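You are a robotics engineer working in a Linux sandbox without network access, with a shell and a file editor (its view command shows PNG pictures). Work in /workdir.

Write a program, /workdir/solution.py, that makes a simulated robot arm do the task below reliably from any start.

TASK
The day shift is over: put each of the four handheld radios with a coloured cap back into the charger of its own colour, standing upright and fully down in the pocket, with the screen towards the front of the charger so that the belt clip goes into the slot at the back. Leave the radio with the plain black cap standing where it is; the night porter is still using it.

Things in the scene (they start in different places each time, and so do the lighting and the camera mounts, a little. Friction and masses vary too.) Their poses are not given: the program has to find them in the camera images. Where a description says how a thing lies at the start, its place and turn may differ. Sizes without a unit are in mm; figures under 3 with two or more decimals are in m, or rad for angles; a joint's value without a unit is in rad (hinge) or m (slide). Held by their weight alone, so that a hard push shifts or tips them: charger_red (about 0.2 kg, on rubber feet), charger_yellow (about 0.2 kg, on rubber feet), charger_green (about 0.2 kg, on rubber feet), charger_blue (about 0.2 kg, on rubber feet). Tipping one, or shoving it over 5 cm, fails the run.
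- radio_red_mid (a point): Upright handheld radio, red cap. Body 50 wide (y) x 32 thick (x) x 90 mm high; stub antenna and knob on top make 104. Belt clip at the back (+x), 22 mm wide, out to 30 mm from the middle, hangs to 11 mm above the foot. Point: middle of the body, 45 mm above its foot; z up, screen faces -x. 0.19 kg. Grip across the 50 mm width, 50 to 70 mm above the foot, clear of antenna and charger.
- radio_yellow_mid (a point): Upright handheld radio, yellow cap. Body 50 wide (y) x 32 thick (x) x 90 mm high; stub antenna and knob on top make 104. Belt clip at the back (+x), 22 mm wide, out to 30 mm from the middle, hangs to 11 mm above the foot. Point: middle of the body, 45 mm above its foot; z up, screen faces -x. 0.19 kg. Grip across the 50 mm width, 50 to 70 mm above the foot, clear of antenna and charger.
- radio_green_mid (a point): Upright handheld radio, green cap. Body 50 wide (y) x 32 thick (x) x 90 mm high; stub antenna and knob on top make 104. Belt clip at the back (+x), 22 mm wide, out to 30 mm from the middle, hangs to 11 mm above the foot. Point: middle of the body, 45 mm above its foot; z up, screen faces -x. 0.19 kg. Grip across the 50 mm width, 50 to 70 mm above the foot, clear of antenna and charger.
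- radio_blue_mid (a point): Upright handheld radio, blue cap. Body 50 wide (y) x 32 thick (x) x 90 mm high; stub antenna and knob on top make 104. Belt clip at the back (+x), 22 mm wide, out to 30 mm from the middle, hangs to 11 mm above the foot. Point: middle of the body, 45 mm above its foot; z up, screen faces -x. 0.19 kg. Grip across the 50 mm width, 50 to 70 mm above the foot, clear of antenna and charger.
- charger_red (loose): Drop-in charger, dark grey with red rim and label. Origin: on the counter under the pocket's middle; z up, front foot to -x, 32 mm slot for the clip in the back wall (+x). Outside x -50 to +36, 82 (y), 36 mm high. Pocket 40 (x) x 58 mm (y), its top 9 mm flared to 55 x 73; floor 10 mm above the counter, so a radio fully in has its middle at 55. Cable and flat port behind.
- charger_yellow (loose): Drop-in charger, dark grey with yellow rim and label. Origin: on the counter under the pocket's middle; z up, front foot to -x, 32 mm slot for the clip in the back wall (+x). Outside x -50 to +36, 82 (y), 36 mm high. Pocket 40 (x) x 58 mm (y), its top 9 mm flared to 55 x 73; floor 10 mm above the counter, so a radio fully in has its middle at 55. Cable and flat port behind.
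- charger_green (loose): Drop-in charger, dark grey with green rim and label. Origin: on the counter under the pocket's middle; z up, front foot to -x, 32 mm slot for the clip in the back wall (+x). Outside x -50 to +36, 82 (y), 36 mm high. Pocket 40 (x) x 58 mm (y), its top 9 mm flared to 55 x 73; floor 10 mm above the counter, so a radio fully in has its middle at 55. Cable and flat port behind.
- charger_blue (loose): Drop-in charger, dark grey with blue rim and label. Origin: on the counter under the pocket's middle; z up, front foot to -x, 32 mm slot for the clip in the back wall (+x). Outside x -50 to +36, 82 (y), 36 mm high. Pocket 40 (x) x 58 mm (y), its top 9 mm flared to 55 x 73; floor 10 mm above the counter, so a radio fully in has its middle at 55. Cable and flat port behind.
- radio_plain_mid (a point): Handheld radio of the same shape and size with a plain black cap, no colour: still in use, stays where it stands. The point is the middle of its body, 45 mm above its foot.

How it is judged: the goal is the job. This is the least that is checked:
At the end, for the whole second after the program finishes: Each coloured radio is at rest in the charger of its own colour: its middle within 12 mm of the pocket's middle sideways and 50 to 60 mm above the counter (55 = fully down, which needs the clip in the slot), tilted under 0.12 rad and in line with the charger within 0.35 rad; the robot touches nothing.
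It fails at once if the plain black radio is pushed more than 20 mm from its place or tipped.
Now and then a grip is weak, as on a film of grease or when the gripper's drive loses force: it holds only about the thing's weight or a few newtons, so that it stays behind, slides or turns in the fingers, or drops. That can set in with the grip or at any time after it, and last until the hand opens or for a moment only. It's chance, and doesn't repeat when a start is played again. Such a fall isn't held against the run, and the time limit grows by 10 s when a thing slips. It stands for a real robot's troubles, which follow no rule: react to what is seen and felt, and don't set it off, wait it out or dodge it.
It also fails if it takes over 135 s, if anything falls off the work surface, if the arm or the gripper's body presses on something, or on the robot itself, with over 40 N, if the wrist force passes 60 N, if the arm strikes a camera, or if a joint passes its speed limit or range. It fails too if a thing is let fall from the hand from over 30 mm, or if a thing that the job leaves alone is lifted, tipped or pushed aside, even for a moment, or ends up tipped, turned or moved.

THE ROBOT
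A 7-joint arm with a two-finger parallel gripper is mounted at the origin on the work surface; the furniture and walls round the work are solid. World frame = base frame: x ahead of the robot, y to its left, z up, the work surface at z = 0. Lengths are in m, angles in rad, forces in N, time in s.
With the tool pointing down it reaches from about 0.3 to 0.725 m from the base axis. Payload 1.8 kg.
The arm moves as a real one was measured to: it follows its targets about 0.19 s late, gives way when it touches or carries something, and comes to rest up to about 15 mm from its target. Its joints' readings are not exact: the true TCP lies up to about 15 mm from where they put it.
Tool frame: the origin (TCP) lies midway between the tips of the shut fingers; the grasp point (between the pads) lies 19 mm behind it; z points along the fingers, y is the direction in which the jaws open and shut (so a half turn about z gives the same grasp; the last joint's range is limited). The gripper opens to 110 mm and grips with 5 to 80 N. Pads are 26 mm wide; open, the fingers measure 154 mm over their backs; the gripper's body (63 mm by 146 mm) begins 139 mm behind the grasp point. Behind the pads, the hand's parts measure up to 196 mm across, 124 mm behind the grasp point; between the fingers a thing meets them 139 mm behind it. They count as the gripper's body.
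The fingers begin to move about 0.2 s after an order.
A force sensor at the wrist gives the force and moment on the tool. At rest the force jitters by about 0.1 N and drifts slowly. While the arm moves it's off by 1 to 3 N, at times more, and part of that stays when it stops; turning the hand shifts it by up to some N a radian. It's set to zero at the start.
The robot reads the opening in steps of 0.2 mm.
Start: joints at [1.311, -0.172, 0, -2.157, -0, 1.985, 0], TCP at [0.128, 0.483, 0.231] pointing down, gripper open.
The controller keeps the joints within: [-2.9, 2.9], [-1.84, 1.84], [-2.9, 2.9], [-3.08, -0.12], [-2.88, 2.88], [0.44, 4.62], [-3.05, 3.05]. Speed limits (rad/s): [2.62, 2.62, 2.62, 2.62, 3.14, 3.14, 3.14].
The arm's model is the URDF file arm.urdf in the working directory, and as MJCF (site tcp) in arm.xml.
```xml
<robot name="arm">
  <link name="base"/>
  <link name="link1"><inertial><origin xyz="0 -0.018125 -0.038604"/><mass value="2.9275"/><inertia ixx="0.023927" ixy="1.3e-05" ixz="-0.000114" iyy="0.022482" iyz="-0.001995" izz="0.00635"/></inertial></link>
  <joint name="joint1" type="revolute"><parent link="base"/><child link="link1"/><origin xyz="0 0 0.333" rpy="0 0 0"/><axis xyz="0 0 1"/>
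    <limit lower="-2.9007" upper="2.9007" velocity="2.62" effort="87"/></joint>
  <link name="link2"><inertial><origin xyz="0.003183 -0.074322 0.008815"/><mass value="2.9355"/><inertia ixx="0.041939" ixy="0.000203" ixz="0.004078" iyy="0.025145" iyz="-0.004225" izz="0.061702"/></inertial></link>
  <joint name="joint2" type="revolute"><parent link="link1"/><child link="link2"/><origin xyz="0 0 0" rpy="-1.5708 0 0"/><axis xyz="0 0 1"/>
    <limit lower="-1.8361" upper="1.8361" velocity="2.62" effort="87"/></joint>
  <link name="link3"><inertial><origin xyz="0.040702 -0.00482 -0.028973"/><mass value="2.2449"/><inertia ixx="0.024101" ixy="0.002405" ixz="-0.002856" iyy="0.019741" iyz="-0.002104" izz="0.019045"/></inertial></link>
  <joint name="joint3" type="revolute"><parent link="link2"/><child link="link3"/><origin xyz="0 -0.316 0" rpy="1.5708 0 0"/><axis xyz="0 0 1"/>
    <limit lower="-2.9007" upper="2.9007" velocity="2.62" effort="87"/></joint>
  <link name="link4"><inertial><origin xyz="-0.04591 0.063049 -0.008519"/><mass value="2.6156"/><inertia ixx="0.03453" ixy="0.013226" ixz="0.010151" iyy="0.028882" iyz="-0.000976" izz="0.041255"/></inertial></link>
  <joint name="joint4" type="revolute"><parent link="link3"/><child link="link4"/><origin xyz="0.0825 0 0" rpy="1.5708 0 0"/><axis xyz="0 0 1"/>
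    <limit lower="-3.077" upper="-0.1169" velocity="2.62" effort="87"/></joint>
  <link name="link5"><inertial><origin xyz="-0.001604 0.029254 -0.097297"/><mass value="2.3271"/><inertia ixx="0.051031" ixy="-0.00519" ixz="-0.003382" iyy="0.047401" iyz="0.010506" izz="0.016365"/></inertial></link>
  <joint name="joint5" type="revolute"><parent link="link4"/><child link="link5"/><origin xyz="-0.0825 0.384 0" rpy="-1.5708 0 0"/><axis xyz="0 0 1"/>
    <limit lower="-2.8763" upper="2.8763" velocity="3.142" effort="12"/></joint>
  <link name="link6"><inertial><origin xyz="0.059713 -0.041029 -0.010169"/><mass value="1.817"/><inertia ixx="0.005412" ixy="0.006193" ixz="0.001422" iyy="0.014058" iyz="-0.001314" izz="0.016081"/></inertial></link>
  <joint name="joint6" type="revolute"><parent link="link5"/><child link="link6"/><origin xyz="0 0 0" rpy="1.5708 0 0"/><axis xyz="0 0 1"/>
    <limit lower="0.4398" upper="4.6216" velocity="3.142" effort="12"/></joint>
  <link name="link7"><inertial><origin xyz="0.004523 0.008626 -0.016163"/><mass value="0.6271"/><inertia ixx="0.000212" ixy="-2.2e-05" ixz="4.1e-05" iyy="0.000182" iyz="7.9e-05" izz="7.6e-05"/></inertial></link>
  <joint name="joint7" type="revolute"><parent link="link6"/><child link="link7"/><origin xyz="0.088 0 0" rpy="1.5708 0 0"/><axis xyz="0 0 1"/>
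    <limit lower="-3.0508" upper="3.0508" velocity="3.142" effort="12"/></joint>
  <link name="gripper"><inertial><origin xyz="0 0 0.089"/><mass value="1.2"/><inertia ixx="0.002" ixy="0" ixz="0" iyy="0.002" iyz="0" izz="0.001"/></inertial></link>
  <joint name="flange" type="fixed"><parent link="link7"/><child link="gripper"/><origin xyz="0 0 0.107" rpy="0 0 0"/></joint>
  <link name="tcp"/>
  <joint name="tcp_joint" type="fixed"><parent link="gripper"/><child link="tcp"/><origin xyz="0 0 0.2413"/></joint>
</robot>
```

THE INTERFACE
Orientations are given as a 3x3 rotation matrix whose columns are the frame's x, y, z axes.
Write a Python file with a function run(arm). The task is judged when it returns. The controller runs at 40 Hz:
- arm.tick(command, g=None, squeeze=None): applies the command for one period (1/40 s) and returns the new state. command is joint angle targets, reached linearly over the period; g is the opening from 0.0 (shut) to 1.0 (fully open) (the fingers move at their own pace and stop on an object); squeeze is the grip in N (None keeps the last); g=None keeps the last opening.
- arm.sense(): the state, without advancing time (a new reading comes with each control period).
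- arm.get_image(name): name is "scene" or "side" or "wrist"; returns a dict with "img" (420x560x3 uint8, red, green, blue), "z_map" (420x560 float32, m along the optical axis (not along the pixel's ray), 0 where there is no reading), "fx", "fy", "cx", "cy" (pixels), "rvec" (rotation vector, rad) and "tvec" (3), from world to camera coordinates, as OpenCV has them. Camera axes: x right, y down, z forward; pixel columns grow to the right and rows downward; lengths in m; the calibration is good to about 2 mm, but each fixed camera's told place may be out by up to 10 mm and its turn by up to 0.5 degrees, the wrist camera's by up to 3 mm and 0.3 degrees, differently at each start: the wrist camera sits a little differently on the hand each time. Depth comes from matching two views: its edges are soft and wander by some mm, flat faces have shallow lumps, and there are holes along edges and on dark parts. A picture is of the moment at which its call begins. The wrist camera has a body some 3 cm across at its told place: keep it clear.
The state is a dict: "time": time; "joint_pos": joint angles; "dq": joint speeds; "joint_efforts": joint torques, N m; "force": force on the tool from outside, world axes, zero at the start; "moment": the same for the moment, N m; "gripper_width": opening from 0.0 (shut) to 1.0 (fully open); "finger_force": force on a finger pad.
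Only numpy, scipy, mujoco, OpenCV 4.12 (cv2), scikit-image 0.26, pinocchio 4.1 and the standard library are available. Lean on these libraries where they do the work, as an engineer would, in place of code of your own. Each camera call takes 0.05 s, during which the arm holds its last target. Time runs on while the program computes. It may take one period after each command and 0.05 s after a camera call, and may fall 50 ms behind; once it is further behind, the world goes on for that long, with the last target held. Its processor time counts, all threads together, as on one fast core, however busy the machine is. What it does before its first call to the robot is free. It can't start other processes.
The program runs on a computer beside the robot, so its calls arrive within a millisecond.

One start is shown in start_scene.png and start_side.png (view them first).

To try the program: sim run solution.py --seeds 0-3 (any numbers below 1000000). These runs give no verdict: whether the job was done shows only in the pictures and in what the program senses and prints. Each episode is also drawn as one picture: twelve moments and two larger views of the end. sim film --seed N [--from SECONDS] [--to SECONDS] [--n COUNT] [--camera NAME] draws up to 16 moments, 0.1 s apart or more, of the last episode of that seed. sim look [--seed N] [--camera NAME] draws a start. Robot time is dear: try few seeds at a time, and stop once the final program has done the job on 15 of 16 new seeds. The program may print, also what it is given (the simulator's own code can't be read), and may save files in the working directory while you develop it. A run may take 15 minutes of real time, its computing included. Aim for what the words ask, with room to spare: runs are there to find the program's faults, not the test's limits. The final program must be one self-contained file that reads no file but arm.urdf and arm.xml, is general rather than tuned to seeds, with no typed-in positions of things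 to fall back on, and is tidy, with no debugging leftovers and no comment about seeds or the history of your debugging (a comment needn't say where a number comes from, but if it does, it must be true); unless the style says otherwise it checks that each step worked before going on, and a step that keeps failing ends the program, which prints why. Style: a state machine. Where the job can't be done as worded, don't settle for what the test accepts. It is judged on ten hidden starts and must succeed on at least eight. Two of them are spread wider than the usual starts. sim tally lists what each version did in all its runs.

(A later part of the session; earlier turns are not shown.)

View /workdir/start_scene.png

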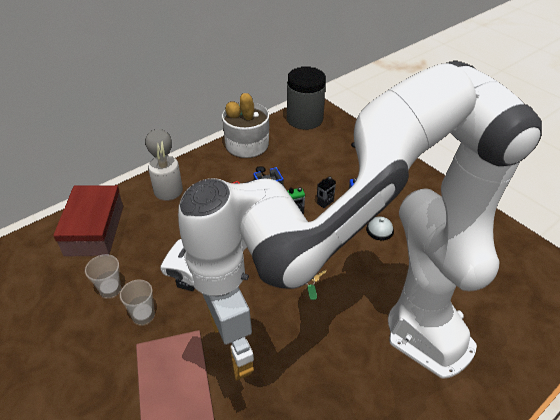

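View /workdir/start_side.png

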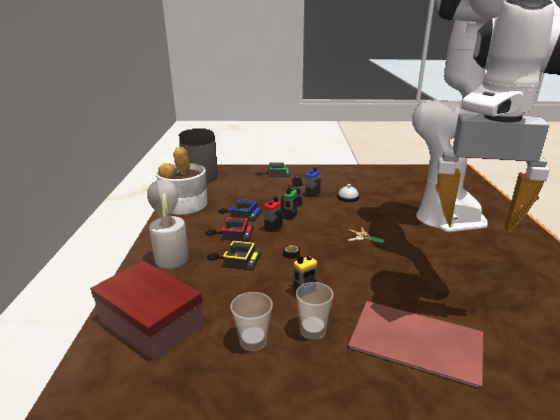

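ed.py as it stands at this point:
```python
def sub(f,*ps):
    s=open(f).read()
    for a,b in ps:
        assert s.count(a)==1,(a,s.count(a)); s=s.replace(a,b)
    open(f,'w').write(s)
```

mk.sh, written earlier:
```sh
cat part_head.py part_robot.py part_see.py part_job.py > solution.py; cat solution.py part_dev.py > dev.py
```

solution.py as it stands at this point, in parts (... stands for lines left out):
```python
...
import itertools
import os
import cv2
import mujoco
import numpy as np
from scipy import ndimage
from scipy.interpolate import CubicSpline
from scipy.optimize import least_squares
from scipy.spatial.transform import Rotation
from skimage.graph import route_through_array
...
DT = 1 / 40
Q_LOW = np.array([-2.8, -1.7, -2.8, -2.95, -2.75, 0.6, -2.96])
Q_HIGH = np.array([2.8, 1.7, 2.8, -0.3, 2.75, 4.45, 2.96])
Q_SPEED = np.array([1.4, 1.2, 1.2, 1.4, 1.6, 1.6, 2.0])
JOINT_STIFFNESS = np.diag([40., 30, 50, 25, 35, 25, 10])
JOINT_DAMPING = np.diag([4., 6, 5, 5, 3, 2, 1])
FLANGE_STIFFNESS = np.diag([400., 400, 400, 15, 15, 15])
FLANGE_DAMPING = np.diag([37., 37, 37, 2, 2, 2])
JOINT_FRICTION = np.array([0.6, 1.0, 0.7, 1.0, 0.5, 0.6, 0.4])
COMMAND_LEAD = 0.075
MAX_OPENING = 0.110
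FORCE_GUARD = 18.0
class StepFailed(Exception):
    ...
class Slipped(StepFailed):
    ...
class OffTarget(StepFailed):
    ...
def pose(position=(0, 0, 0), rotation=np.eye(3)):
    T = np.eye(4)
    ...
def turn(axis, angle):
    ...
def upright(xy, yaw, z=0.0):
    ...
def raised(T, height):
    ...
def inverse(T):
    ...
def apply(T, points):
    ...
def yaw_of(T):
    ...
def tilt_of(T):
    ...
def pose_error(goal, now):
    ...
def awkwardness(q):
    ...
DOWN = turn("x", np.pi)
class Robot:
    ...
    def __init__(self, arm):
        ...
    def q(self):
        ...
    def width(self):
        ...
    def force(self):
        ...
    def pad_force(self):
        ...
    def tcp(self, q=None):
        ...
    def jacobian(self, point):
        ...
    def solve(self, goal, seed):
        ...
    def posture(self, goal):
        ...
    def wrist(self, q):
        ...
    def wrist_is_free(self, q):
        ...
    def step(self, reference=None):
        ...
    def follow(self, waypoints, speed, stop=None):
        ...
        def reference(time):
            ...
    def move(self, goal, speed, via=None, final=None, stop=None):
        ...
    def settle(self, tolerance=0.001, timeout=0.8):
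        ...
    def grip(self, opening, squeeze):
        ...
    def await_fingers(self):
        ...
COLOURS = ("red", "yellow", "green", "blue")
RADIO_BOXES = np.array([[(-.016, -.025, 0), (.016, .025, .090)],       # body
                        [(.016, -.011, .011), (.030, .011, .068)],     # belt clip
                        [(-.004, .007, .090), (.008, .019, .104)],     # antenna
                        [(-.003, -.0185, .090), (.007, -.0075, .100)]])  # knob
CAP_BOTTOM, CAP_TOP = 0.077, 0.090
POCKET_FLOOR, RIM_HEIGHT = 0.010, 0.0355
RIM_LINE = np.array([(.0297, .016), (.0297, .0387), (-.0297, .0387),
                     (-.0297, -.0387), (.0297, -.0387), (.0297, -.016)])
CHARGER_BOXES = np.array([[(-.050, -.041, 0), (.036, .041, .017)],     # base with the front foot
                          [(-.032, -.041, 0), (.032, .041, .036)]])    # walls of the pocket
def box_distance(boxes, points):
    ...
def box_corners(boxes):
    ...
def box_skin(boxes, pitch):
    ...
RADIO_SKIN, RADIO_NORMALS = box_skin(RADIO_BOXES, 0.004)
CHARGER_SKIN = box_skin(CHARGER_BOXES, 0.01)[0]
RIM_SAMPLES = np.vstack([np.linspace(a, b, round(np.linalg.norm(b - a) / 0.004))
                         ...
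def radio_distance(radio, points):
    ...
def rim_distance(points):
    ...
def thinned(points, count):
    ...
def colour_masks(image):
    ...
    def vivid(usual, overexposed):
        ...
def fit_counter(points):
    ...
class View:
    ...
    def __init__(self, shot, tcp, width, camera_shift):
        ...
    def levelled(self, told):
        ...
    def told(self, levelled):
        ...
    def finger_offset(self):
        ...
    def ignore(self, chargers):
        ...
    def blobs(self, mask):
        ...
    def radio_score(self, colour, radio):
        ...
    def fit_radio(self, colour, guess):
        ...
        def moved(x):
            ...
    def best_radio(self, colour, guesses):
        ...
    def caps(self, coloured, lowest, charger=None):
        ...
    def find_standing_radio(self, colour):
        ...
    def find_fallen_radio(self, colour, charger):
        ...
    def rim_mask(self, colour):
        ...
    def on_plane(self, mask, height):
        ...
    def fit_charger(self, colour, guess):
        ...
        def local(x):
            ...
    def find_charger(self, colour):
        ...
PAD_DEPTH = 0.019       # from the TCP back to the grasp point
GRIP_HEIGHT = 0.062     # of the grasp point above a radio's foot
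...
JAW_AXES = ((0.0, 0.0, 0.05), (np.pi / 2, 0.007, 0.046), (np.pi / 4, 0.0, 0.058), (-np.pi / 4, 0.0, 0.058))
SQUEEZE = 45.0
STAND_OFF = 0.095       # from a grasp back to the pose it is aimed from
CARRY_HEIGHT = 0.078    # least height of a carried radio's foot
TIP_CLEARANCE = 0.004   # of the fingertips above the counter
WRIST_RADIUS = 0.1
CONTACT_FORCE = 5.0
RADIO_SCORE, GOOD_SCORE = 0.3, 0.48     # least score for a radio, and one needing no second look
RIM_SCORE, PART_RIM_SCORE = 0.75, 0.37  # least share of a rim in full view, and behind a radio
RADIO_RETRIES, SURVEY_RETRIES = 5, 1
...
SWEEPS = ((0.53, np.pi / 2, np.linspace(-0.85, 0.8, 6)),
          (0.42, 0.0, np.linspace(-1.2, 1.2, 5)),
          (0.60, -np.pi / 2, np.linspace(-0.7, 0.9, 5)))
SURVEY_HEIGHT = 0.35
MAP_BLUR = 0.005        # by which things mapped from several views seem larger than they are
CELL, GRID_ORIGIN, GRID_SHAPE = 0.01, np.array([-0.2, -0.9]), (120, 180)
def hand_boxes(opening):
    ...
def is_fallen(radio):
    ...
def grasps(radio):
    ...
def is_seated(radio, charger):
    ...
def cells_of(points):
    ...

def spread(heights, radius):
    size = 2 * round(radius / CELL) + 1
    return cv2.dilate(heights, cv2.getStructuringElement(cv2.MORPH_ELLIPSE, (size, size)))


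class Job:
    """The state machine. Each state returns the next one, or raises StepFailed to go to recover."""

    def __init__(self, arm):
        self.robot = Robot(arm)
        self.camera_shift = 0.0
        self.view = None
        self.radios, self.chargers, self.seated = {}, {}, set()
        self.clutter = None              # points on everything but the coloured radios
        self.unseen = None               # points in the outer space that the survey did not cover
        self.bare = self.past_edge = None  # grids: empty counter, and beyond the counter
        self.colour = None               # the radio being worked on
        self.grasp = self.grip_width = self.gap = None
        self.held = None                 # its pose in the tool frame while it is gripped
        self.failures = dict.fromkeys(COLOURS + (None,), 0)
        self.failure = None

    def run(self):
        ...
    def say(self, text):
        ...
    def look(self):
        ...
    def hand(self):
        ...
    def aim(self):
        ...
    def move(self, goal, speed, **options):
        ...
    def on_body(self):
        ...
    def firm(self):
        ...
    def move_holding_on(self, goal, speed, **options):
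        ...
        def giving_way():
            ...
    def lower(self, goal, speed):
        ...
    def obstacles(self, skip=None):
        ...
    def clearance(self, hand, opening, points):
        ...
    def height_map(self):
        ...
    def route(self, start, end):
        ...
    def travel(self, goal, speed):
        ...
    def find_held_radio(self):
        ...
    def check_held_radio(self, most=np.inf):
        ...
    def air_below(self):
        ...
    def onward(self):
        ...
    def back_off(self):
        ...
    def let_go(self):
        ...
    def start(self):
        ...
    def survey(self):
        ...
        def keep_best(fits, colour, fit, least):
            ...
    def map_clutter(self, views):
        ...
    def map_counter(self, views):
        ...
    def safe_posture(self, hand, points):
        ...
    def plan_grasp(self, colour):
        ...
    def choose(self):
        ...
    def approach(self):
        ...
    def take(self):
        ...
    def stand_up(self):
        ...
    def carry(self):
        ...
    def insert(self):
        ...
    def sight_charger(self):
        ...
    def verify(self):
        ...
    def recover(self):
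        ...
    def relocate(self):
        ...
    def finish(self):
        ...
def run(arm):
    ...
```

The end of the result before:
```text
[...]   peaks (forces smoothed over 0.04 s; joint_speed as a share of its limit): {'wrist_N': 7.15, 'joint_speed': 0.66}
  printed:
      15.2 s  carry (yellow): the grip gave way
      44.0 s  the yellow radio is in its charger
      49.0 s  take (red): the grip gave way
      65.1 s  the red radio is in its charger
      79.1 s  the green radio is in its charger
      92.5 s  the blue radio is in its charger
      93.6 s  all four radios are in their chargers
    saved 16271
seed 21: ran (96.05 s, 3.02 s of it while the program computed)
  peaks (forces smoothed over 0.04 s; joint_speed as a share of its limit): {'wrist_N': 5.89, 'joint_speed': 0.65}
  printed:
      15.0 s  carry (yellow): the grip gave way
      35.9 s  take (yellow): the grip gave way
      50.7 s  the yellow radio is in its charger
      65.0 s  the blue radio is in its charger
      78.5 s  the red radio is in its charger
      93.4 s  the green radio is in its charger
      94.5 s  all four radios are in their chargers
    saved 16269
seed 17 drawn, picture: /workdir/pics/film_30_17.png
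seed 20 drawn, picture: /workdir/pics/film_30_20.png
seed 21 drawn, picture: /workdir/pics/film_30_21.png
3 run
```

```bash
cd /workdir; grep -h -B1 '>stand_up\|>sight' d/*.txt; cat > part_hook3.py <<'E'

_h=hook
def hook(j,a,note):
    _h(j,a,note)
    import functools
    global grasps
    g0=grasps
    grasps=lambda r:[o for o in g0(r) if not is_fallen(r) or tilt_of(o[0]@DOWN)>1.2]
    carry=j.carry;n=[0]
    @functools.wraps(carry)
    def c():
        n[0]+=1
        if n[0]==3: j.chargers[j.colour]=j.chargers[j.colour]@upright((.018,.015),.2)
        return carry()
    j.carry=c
E
cat devlay.py part_hook3.py > devx.py; mv d/*.txt d/fx* old; echo 1 > kind.txt; sim run devx.py --seeds 22 2>&1 | grep -v '^      [ F]'; grep -B2 -A4 '>stand_up\|>sight' d/*.txt
```

```text
 23.29   held d=1.3 p=[-47.7173  -7.6952  10.9789] tilt=1.050 w=43.7 sc=0.59
 23.29 >stand_up yellow
--
 23.52   held d=2.6 p=[-46.1058  -9.5404  10.4541] tilt=1.044 w=43.9 sc=0.59
 23.52 >stand_up yellow
--
 33.26   held d=2.9 p=[-51.2839  10.6964   5.6396] tilt=1.295 w=43.9 sc=0.44
 33.26 >stand_up yellow
seed 22: ran (100.48 s, 1.86 s of it while the program computed)
  peaks (forces smoothed over 0.04 s; joint_speed as a share of its limit): {'wrist_N': 5.95, 'joint_speed': 0.65}
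  printed:
      22.2 s  carry (green): test rig laid the radio down
      54.6 s  the green radio is in its charger
      64.6 s  insert (blue): the charger is not where it was last seen
      72.8 s  the blue radio is in its charger
      85.0 s  the yellow radio is in its charger
      97.9 s  the red radio is in its charger
      99.0 s  all four radios are in their chargers
    saved 16357
seed 22 drawn, picture: /workdir/pics/film_31_22.png
1 run
 25.60 >take green
 29.00   held d=1.2 p=[-54.5613  -1.986    6.3335] tilt=1.301 w=47.7 sc=0.74
 29.00 >stand_up green
 33.87   held d=0.8 p=[-54.6612  -0.4111   6.2514] tilt=1.301 w=47.7 sc=0.69
 36.29   lower err=[ 0.7686  1.5708 -2.6343  2.3088 -0.1255  5.6503] Fmax=[0.8 1.  4.2] Fend=[-0.6  0.1  2.7]
 37.94 >choose green
 37.94 >approach green
--
 64.56 >recover blue
 65.01   held d=1.0 p=[ 1.3003 -0.223  42.133 ] tilt=0.009 w=47.7 sc=0.54
 65.01 >sight_charger blue
 67.06 >carry blue
 68.18 >insert blue
 68.21   held d=1.3 p=[ 1.4339 -2.4408 42.0999] tilt=0.014 w=47.7 sc=0.58
 71.16   lower err=[ 0.4474 -0.2655 -2.5151 -1.3796 -0.5813 -1.36  ] Fmax=[1.1 1.2 5.7] Fend=[-0.8  1.2  5.7]
```

```bash
cd /workdir; sed -i '/^import os$/d' part_head.py; sed -i 's/^# Arm. Stiffness.*/# Arm. Stiffness, damping and friction approximate its behaviour, for the feed-forward./' part_robot.py
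python3 - <<'E'
from ed import sub
sub('part_job.py',('''        self.clutter = None              # points on everything but the coloured radios
        self.unseen = None               # points in the outer space that the survey did not cover
        self.bare = self.past_edge = None  # grids: empty counter, and beyond the counter
        self.colour = None               # the radio being worked on
        self.grasp = self.grip_width = self.gap = None
        self.held = None                 # its pose in the tool frame while it is gripped
''','''        self.clutter = None    # points on everything but the coloured radios
        self.unseen = None     # points in the outlying space that the survey did not cover
        self.bare = None       # grid of the empty counter
        self.past_edge = None  # grid of what lies beyond the counter
        self.colour = None     # the radio being worked on
        self.held = None       # its pose in the tool frame while it is gripped
        self.grasp = self.grip_width = self.gap = None
'''),
('''    """The state machine. Each state returns the next one, or raises StepFailed to go to recover."""
''','''    """The state machine. Each state returns the next one, or raises StepFailed to go to recover.

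    start -> survey -> choose -> approach -> take -> carry -> insert -> verify -> choose ... -> finish
    A fallen radio goes take -> stand_up -> choose. From recover the job goes on with the radio in
    hand (carry, insert, sight_charger, stand_up) or without it (relocate).
    """
'''))
E
sh mk.sh; python3 - <<'E'
from solution import *
class A:
    def sense(s):return dict(joint_pos=np.zeros(7))
r=Robot(A())
for R,y,az in SWEEPS: print([round(float(awkwardness(r.posture(turn('z',a)@upright((R,0),y,SURVEY_HEIGHT)@DOWN))),2) for a in az])
for R in(.28,.3,.74,.77): print(R,[round(float(awkwardness(r.posture(upright((R,0),y,z)@DOWN))),2) for y in(0,1.5,2.9) for z in(.043,.15)])
import re,collections
s=open('solution.py').read();c=collections.Counter(re.findall(r'[A-Za-z_]\w+',s))
print([n for n in re.findall(r'def (\w+)',s)+re.findall(r'\b([A-Z_]{3,})\b',s) if c[n]==1],len(s.splitlines()))
E
sim run solution.py --seeds 100-107
```

```text
[0.0, 0.0, 0.0, 0.0, 0.0, 0.0]
[0.0, 0.0, 0.0, 0.0, 0.0]
[0.0, 0.0, 0.0, 0.0, 0.0]
0.28 [3.15, 0.89, 3.15, 0.89, 3.15, 1.36]
0.3 [2.67, 0.51, 2.67, 0.51, 2.66, 1.0]
0.74 [0.0, 0.0, 0.0, 0.0, 0.6, 0.62]
0.77 [0.0, 0.0, 0.0, 0.0, 0.59, 0.61]
['ZYZ', 'MORPH_ELLIPSE'] 1089
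seed 100: ran (64.56 s, 0.86 s of it while the program computed)
  peaks (forces smoothed over 0.04 s; joint_speed as a share of its limit): {'wrist_N': 3.28, 'joint_speed': 0.65}
  printed:
      23.2 s  the yellow radio is in its charger
      35.6 s  the red radio is in its charger
      48.7 s  the green radio is in its charger
      55.3 s  carry (blue): the grip gave way
      62.2 s  the blue radio is in its charger
      63.3 s  all four radios are in their chargers
seed 101: ran (68.15 s, 0.9 s of it while the program computed)
  peaks (forces smoothed over 0.04 s; joint_speed as a share of its limit): {'wrist_N': 5.32, 'joint_speed': 0.65}
  printed:
      23.2 s  the red radio is in its charger
      36.4 s  the green radio is in its charger
      50.0 s  the blue radio is in its charger
      65.8 s  the yellow radio is in its charger
      66.8 s  all four radios are in their chargers
seed 102: ran (65.28 s, 1.01 s of it while the program computed)
  peaks (forces smoothed over 0.04 s; joint_speed as a share of its limit): {'wrist_N': 3.29, 'joint_speed': 0.65}
  printed:
      20.7 s  the red radio is in its charger
      35.8 s  the green radio is in its charger
      50.2 s  the blue radio is in its charger
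      62.9 s  the yellow radio is in its charger
      64.0 s  all four radios are in their chargers
seed 103: ran (64.35 s, 0.75 s of it while the program computed)
  peaks (forces smoothed over 0.04 s; joint_speed as a share of its limit): {'wrist_N': 4.39, 'joint_speed': 0.65}
  printed:
      21.0 s  the blue radio is in its charger
      33.4 s  the green radio is in its charger
      47.1 s  the yellow radio is in its charger
      62.1 s  the red radio is in its charger
      63.0 s  all four radios are in their chargers
seed 104: ran (67.25 s, 0.68 s of it while the program computed)
  peaks (forces smoothed over 0.04 s; joint_speed as a share of its limit): {'wrist_N': 3.49, 'joint_speed': 0.65}
  printed:
      22.3 s  the blue radio is in its charger
      35.0 s  the yellow radio is in its charger
      49.8 s  the red radio is in its charger
      64.8 s  the green radio is in its charger
      66.0 s  all four radios are in their chargers
seed 105: ran (75.68 s, 0.9 s of it while the program computed)
  peaks (forces smoothed over 0.04 s; joint_speed as a share of its limit): {'wrist_N': 5.53, 'joint_speed': 0.65}
  printed:
      23.9 s  the yellow radio is in its charger
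      36.2 s  the green radio is in its charger
      50.8 s  the blue radio is in its charger
      55.9 s  take (red): the grip gave way
      73.3 s  the red radio is in its charger
      74.4 s  all four radios are in their chargers
seed 106: ran (73.38 s, 0.86 s of it while the program computed)
  peaks (forces smoothed over 0.04 s; joint_speed as a share of its limit): {'wrist_N': 4.2, 'joint_speed': 0.65}
  printed:
      21.5 s  the red radio is in its charger
      34.5 s  the green radio is in its charger
      39.6 s  take (blue): the grip gave way
      55.7 s  the blue radio is in its charger
      71.0 s  the yellow radio is in its charger
      72.1 s  all four radios are in their chargers
seed 107: ran (66.44 s, 0.97 s of it while the program computed)
  peaks (forces smoothed over 0.04 s; joint_speed as a share of its limit): {'wrist_N': 7.18, 'joint_speed': 0.65}
  printed:
      22.0 s  the yellow radio is in its charger
      37.0 s  the blue radio is in its charger
      50.2 s  the green radio is in its charger
      64.2 s  the red radio is in its charger
      65.1 s  all four radios are in their chargers
seed 100 drawn, picture: /workdir/pics/film_39_100.png
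seed 101 drawn, picture: /workdir/pics/film_39_101.png
seed 102 drawn, picture: /workdir/pics/film_39_102.png
seed 103 drawn, picture: /workdir/pics/film_39_103.png
seed 104 drawn, picture: /workdir/pics/film_39_104.png
seed 105 drawn, picture: /workdir/pics/film_39_105.png
seed 106 drawn, picture: /workdir/pics/film_39_106.png
seed 107 drawn, picture: /workdir/pics/film_39_107.png
8 run
```

```bash
cd /workdir; sim run solution.py --seeds 5108-5115 | grep -v 'is in its charger\|drawn'; python3 - <<'E'
import cv2,glob,numpy as np
for n,pat in(('m','pics/film_*_10[0-7].png'),('m2','pics/film_*_51[01][0-9].png')):
    fs=sorted(glob.glob(pat),key=lambda f:f.split('_')[-1]);o=[]
    for f in fs:
        a=cv2.imread(f);c=cv2.resize(a[790:1050,740:1060],None,fx=1.5,fy=1.5,interpolation=cv2.INTER_CUBIC);c=(255*(c/255.)**.7).astype('u1');cv2.putText(c,f.split('_')[-1][:-4],(5,20),0,.7,(0,0,255),2);o.append(c)
    cv2.imwrite(f'pics/{n}.png',np.vstack([np.hstack(o[:4]),np.hstack(o[4:8])]))
E
sim tally solution.py | tail -25
```

View /workdir/pics/m.png

View /workdir/pics/m2.png

```text
seed 5108: ran (65.85 s, 0.85 s of it while the program computed)
  peaks (forces smoothed over 0.04 s; joint_speed as a share of its limit): {'wrist_N': 3.95, 'joint_speed': 0.65}
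  printed:
      64.5 s  all four radios are in their chargers
seed 5109: ran (68.26 s, 0.86 s of it while the program computed)
  peaks (forces smoothed over 0.04 s; joint_speed as a share of its limit): {'wrist_N': 5.27, 'joint_speed': 0.65}
  printed:
      67.0 s  all four radios are in their chargers
seed 5110: ran (67.87 s, 0.97 s of it while the program computed)
  peaks (forces smoothed over 0.04 s; joint_speed as a share of its limit): {'wrist_N': 3.67, 'joint_speed': 0.65}
  printed:
      13.6 s  carry (blue): the grip gave way
      66.6 s  all four radios are in their chargers
seed 5111: ran (65.4 s, 0.88 s of it while the program computed)
  peaks (forces smoothed over 0.04 s; joint_speed as a share of its limit): {'wrist_N': 3.48, 'joint_speed': 0.65}
  printed:
      64.1 s  all four radios are in their chargers
seed 5112: ran (79.52 s, 1.22 s of it while the program computed)
  peaks (forces smoothed over 0.04 s; joint_speed as a share of its limit): {'wrist_N': 7.04, 'joint_speed': 0.65}
  printed:
      13.9 s  take (red): the grip gave way
      20.5 s  take (red): the grip gave way
      78.2 s  all four radios are in their chargers
seed 5113: ran (61.51 s, 0.93 s of it while the program computed)
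  peaks (forces smoothed over 0.04 s; joint_speed as a share of its limit): {'wrist_N': 4.07, 'joint_speed': 0.65}
  printed:
      60.2 s  all four radios are in their chargers
seed 5114: ran (66.56 s, 0.88 s of it while the program computed)
  peaks (forces smoothed over 0.04 s; joint_speed as a share of its limit): {'wrist_N': 3.51, 'joint_speed': 0.65}
  printed:
      65.3 s  all four radios are in their chargers
seed 5115: ran (67.47 s, 0.82 s of it while the program computed)
  peaks (forces smoothed over 0.04 s; joint_speed as a share of its limit): {'wrist_N': 3.64, 'joint_speed': 0.65}
  printed:
      66.2 s  all four radios are in their chargers
8 run
versions 1-2: 2 runs
version 3, dev.py: 4 runs, on seeds 1-4; peak wrist force 5 N, highest fall 0 mm, largest shift of a thing to be left alone 0 mm
version 4, devlay.py: 2 runs, on seeds 5-6; peak wrist force 9 N, highest fall 5 mm, largest shift of a thing to be left alone 0 mm
version 5, devlay.py: 3 runs, on seeds 5-7; peak wrist force 6 N, highest fall 4 mm, largest shift of a thing to be left alone 0 mm
version 6, devlay.py: 2 runs, on seeds 7-8; peak wrist force 7 N, highest fall 0 mm, largest shift of a thing to be left alone 0 mm
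version 7, dev.py: 6 runs, on seeds 10-15; peak wrist force 7 N, highest fall 0 mm, largest shift of a thing to be left alone 0 mm
version 8, devdrop.py: 1 runs, on seeds 16; peak wrist force 5 N, highest fall 58 mm, largest shift of a thing to be left alone 0 mm
version 9, devdrop.py: 4 runs, on seeds 16-19; peak wrist force 5 N, highest fall 52 mm, largest shift of a thing to be left alone 0 mm
version 10, devdrop.py: 2 runs, on seeds 16-17; peak wrist force 10 N, highest fall 59 mm, largest shift of a thing to be left alone 0 mm
version 11, devdrop.py: 1 runs, on seeds 17; peak wrist force 4 N, highest fall 52 mm, largest shift of a thing to be left alone 0 mm
version 12, devdrop.py: 3 runs, on seeds 17,20-21; peak wrist force 7 N, highest fall 61 mm, largest shift of a thing to be left alone 0 mm
version 13, devx.py: 1 runs, on seeds 22; peak wrist force 6 N, highest fall 0 mm, largest shift of a thing to be left alone 0 mm
version 14, solution.py as it stands: 16 runs, on seeds 100-107,5108-5115; peak wrist force 7 N, highest fall 0 mm, largest shift of a thing to be left alone 0 mm
```

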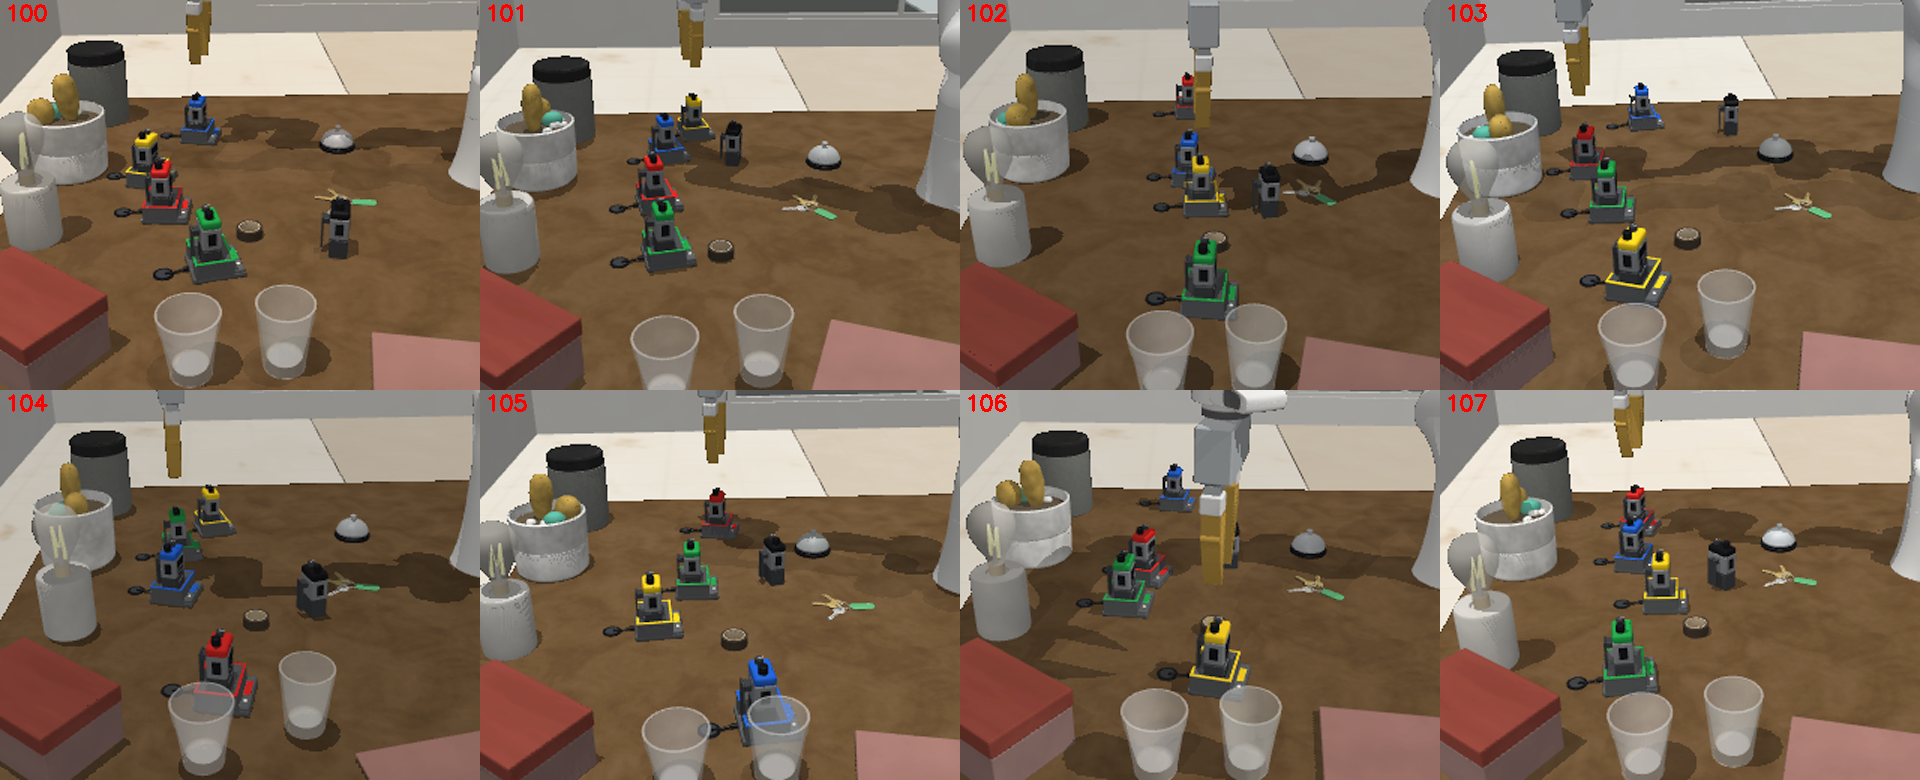

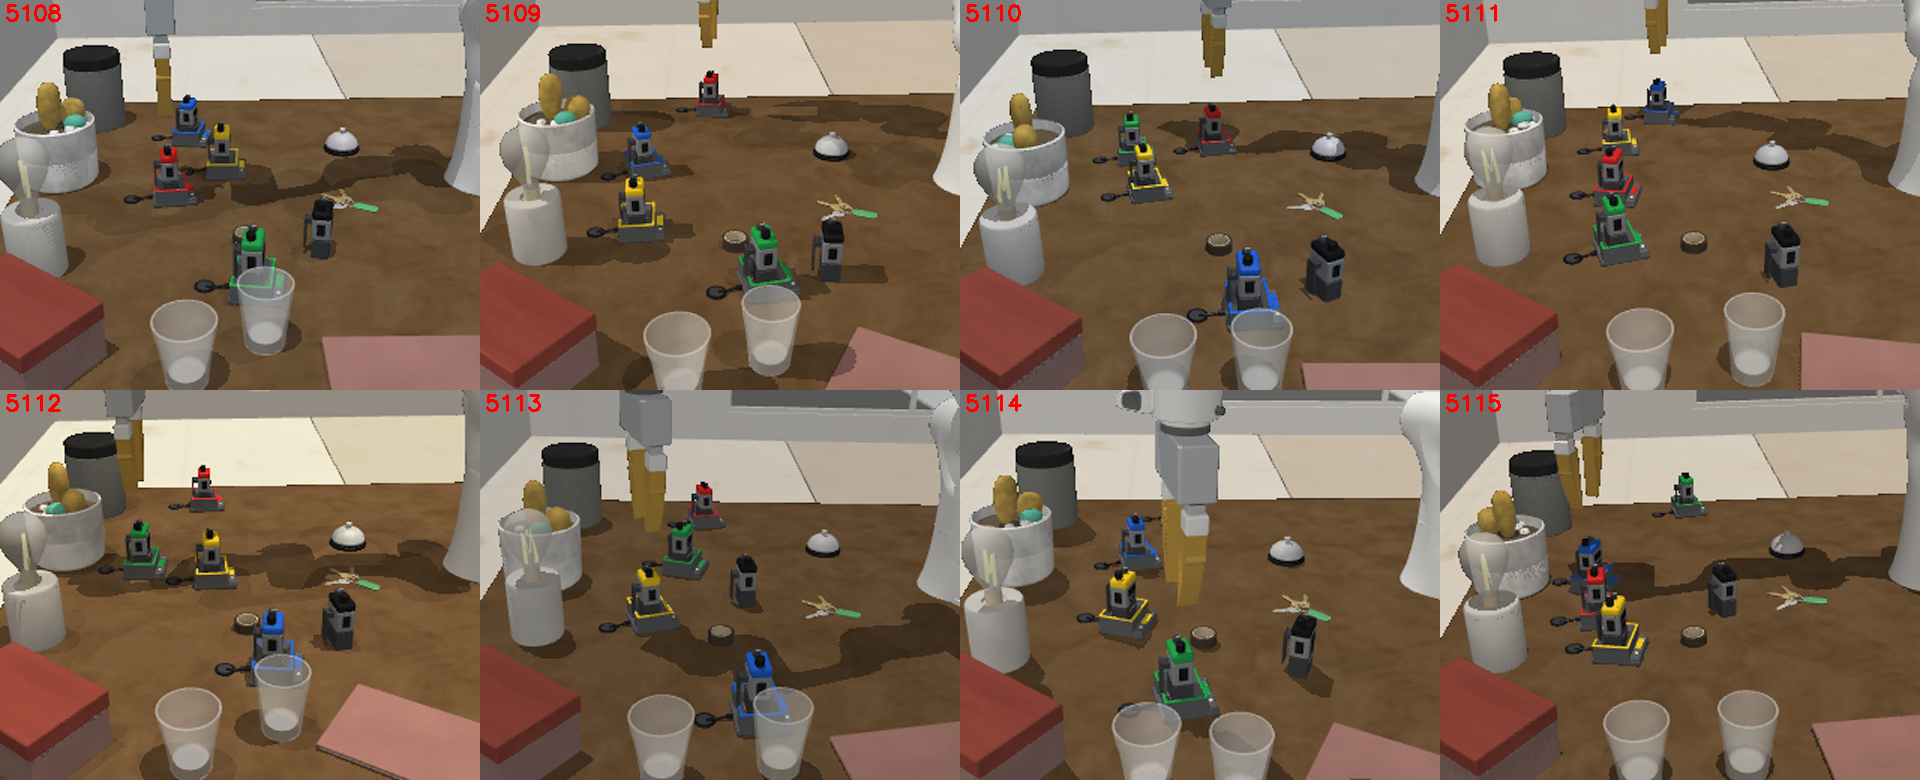

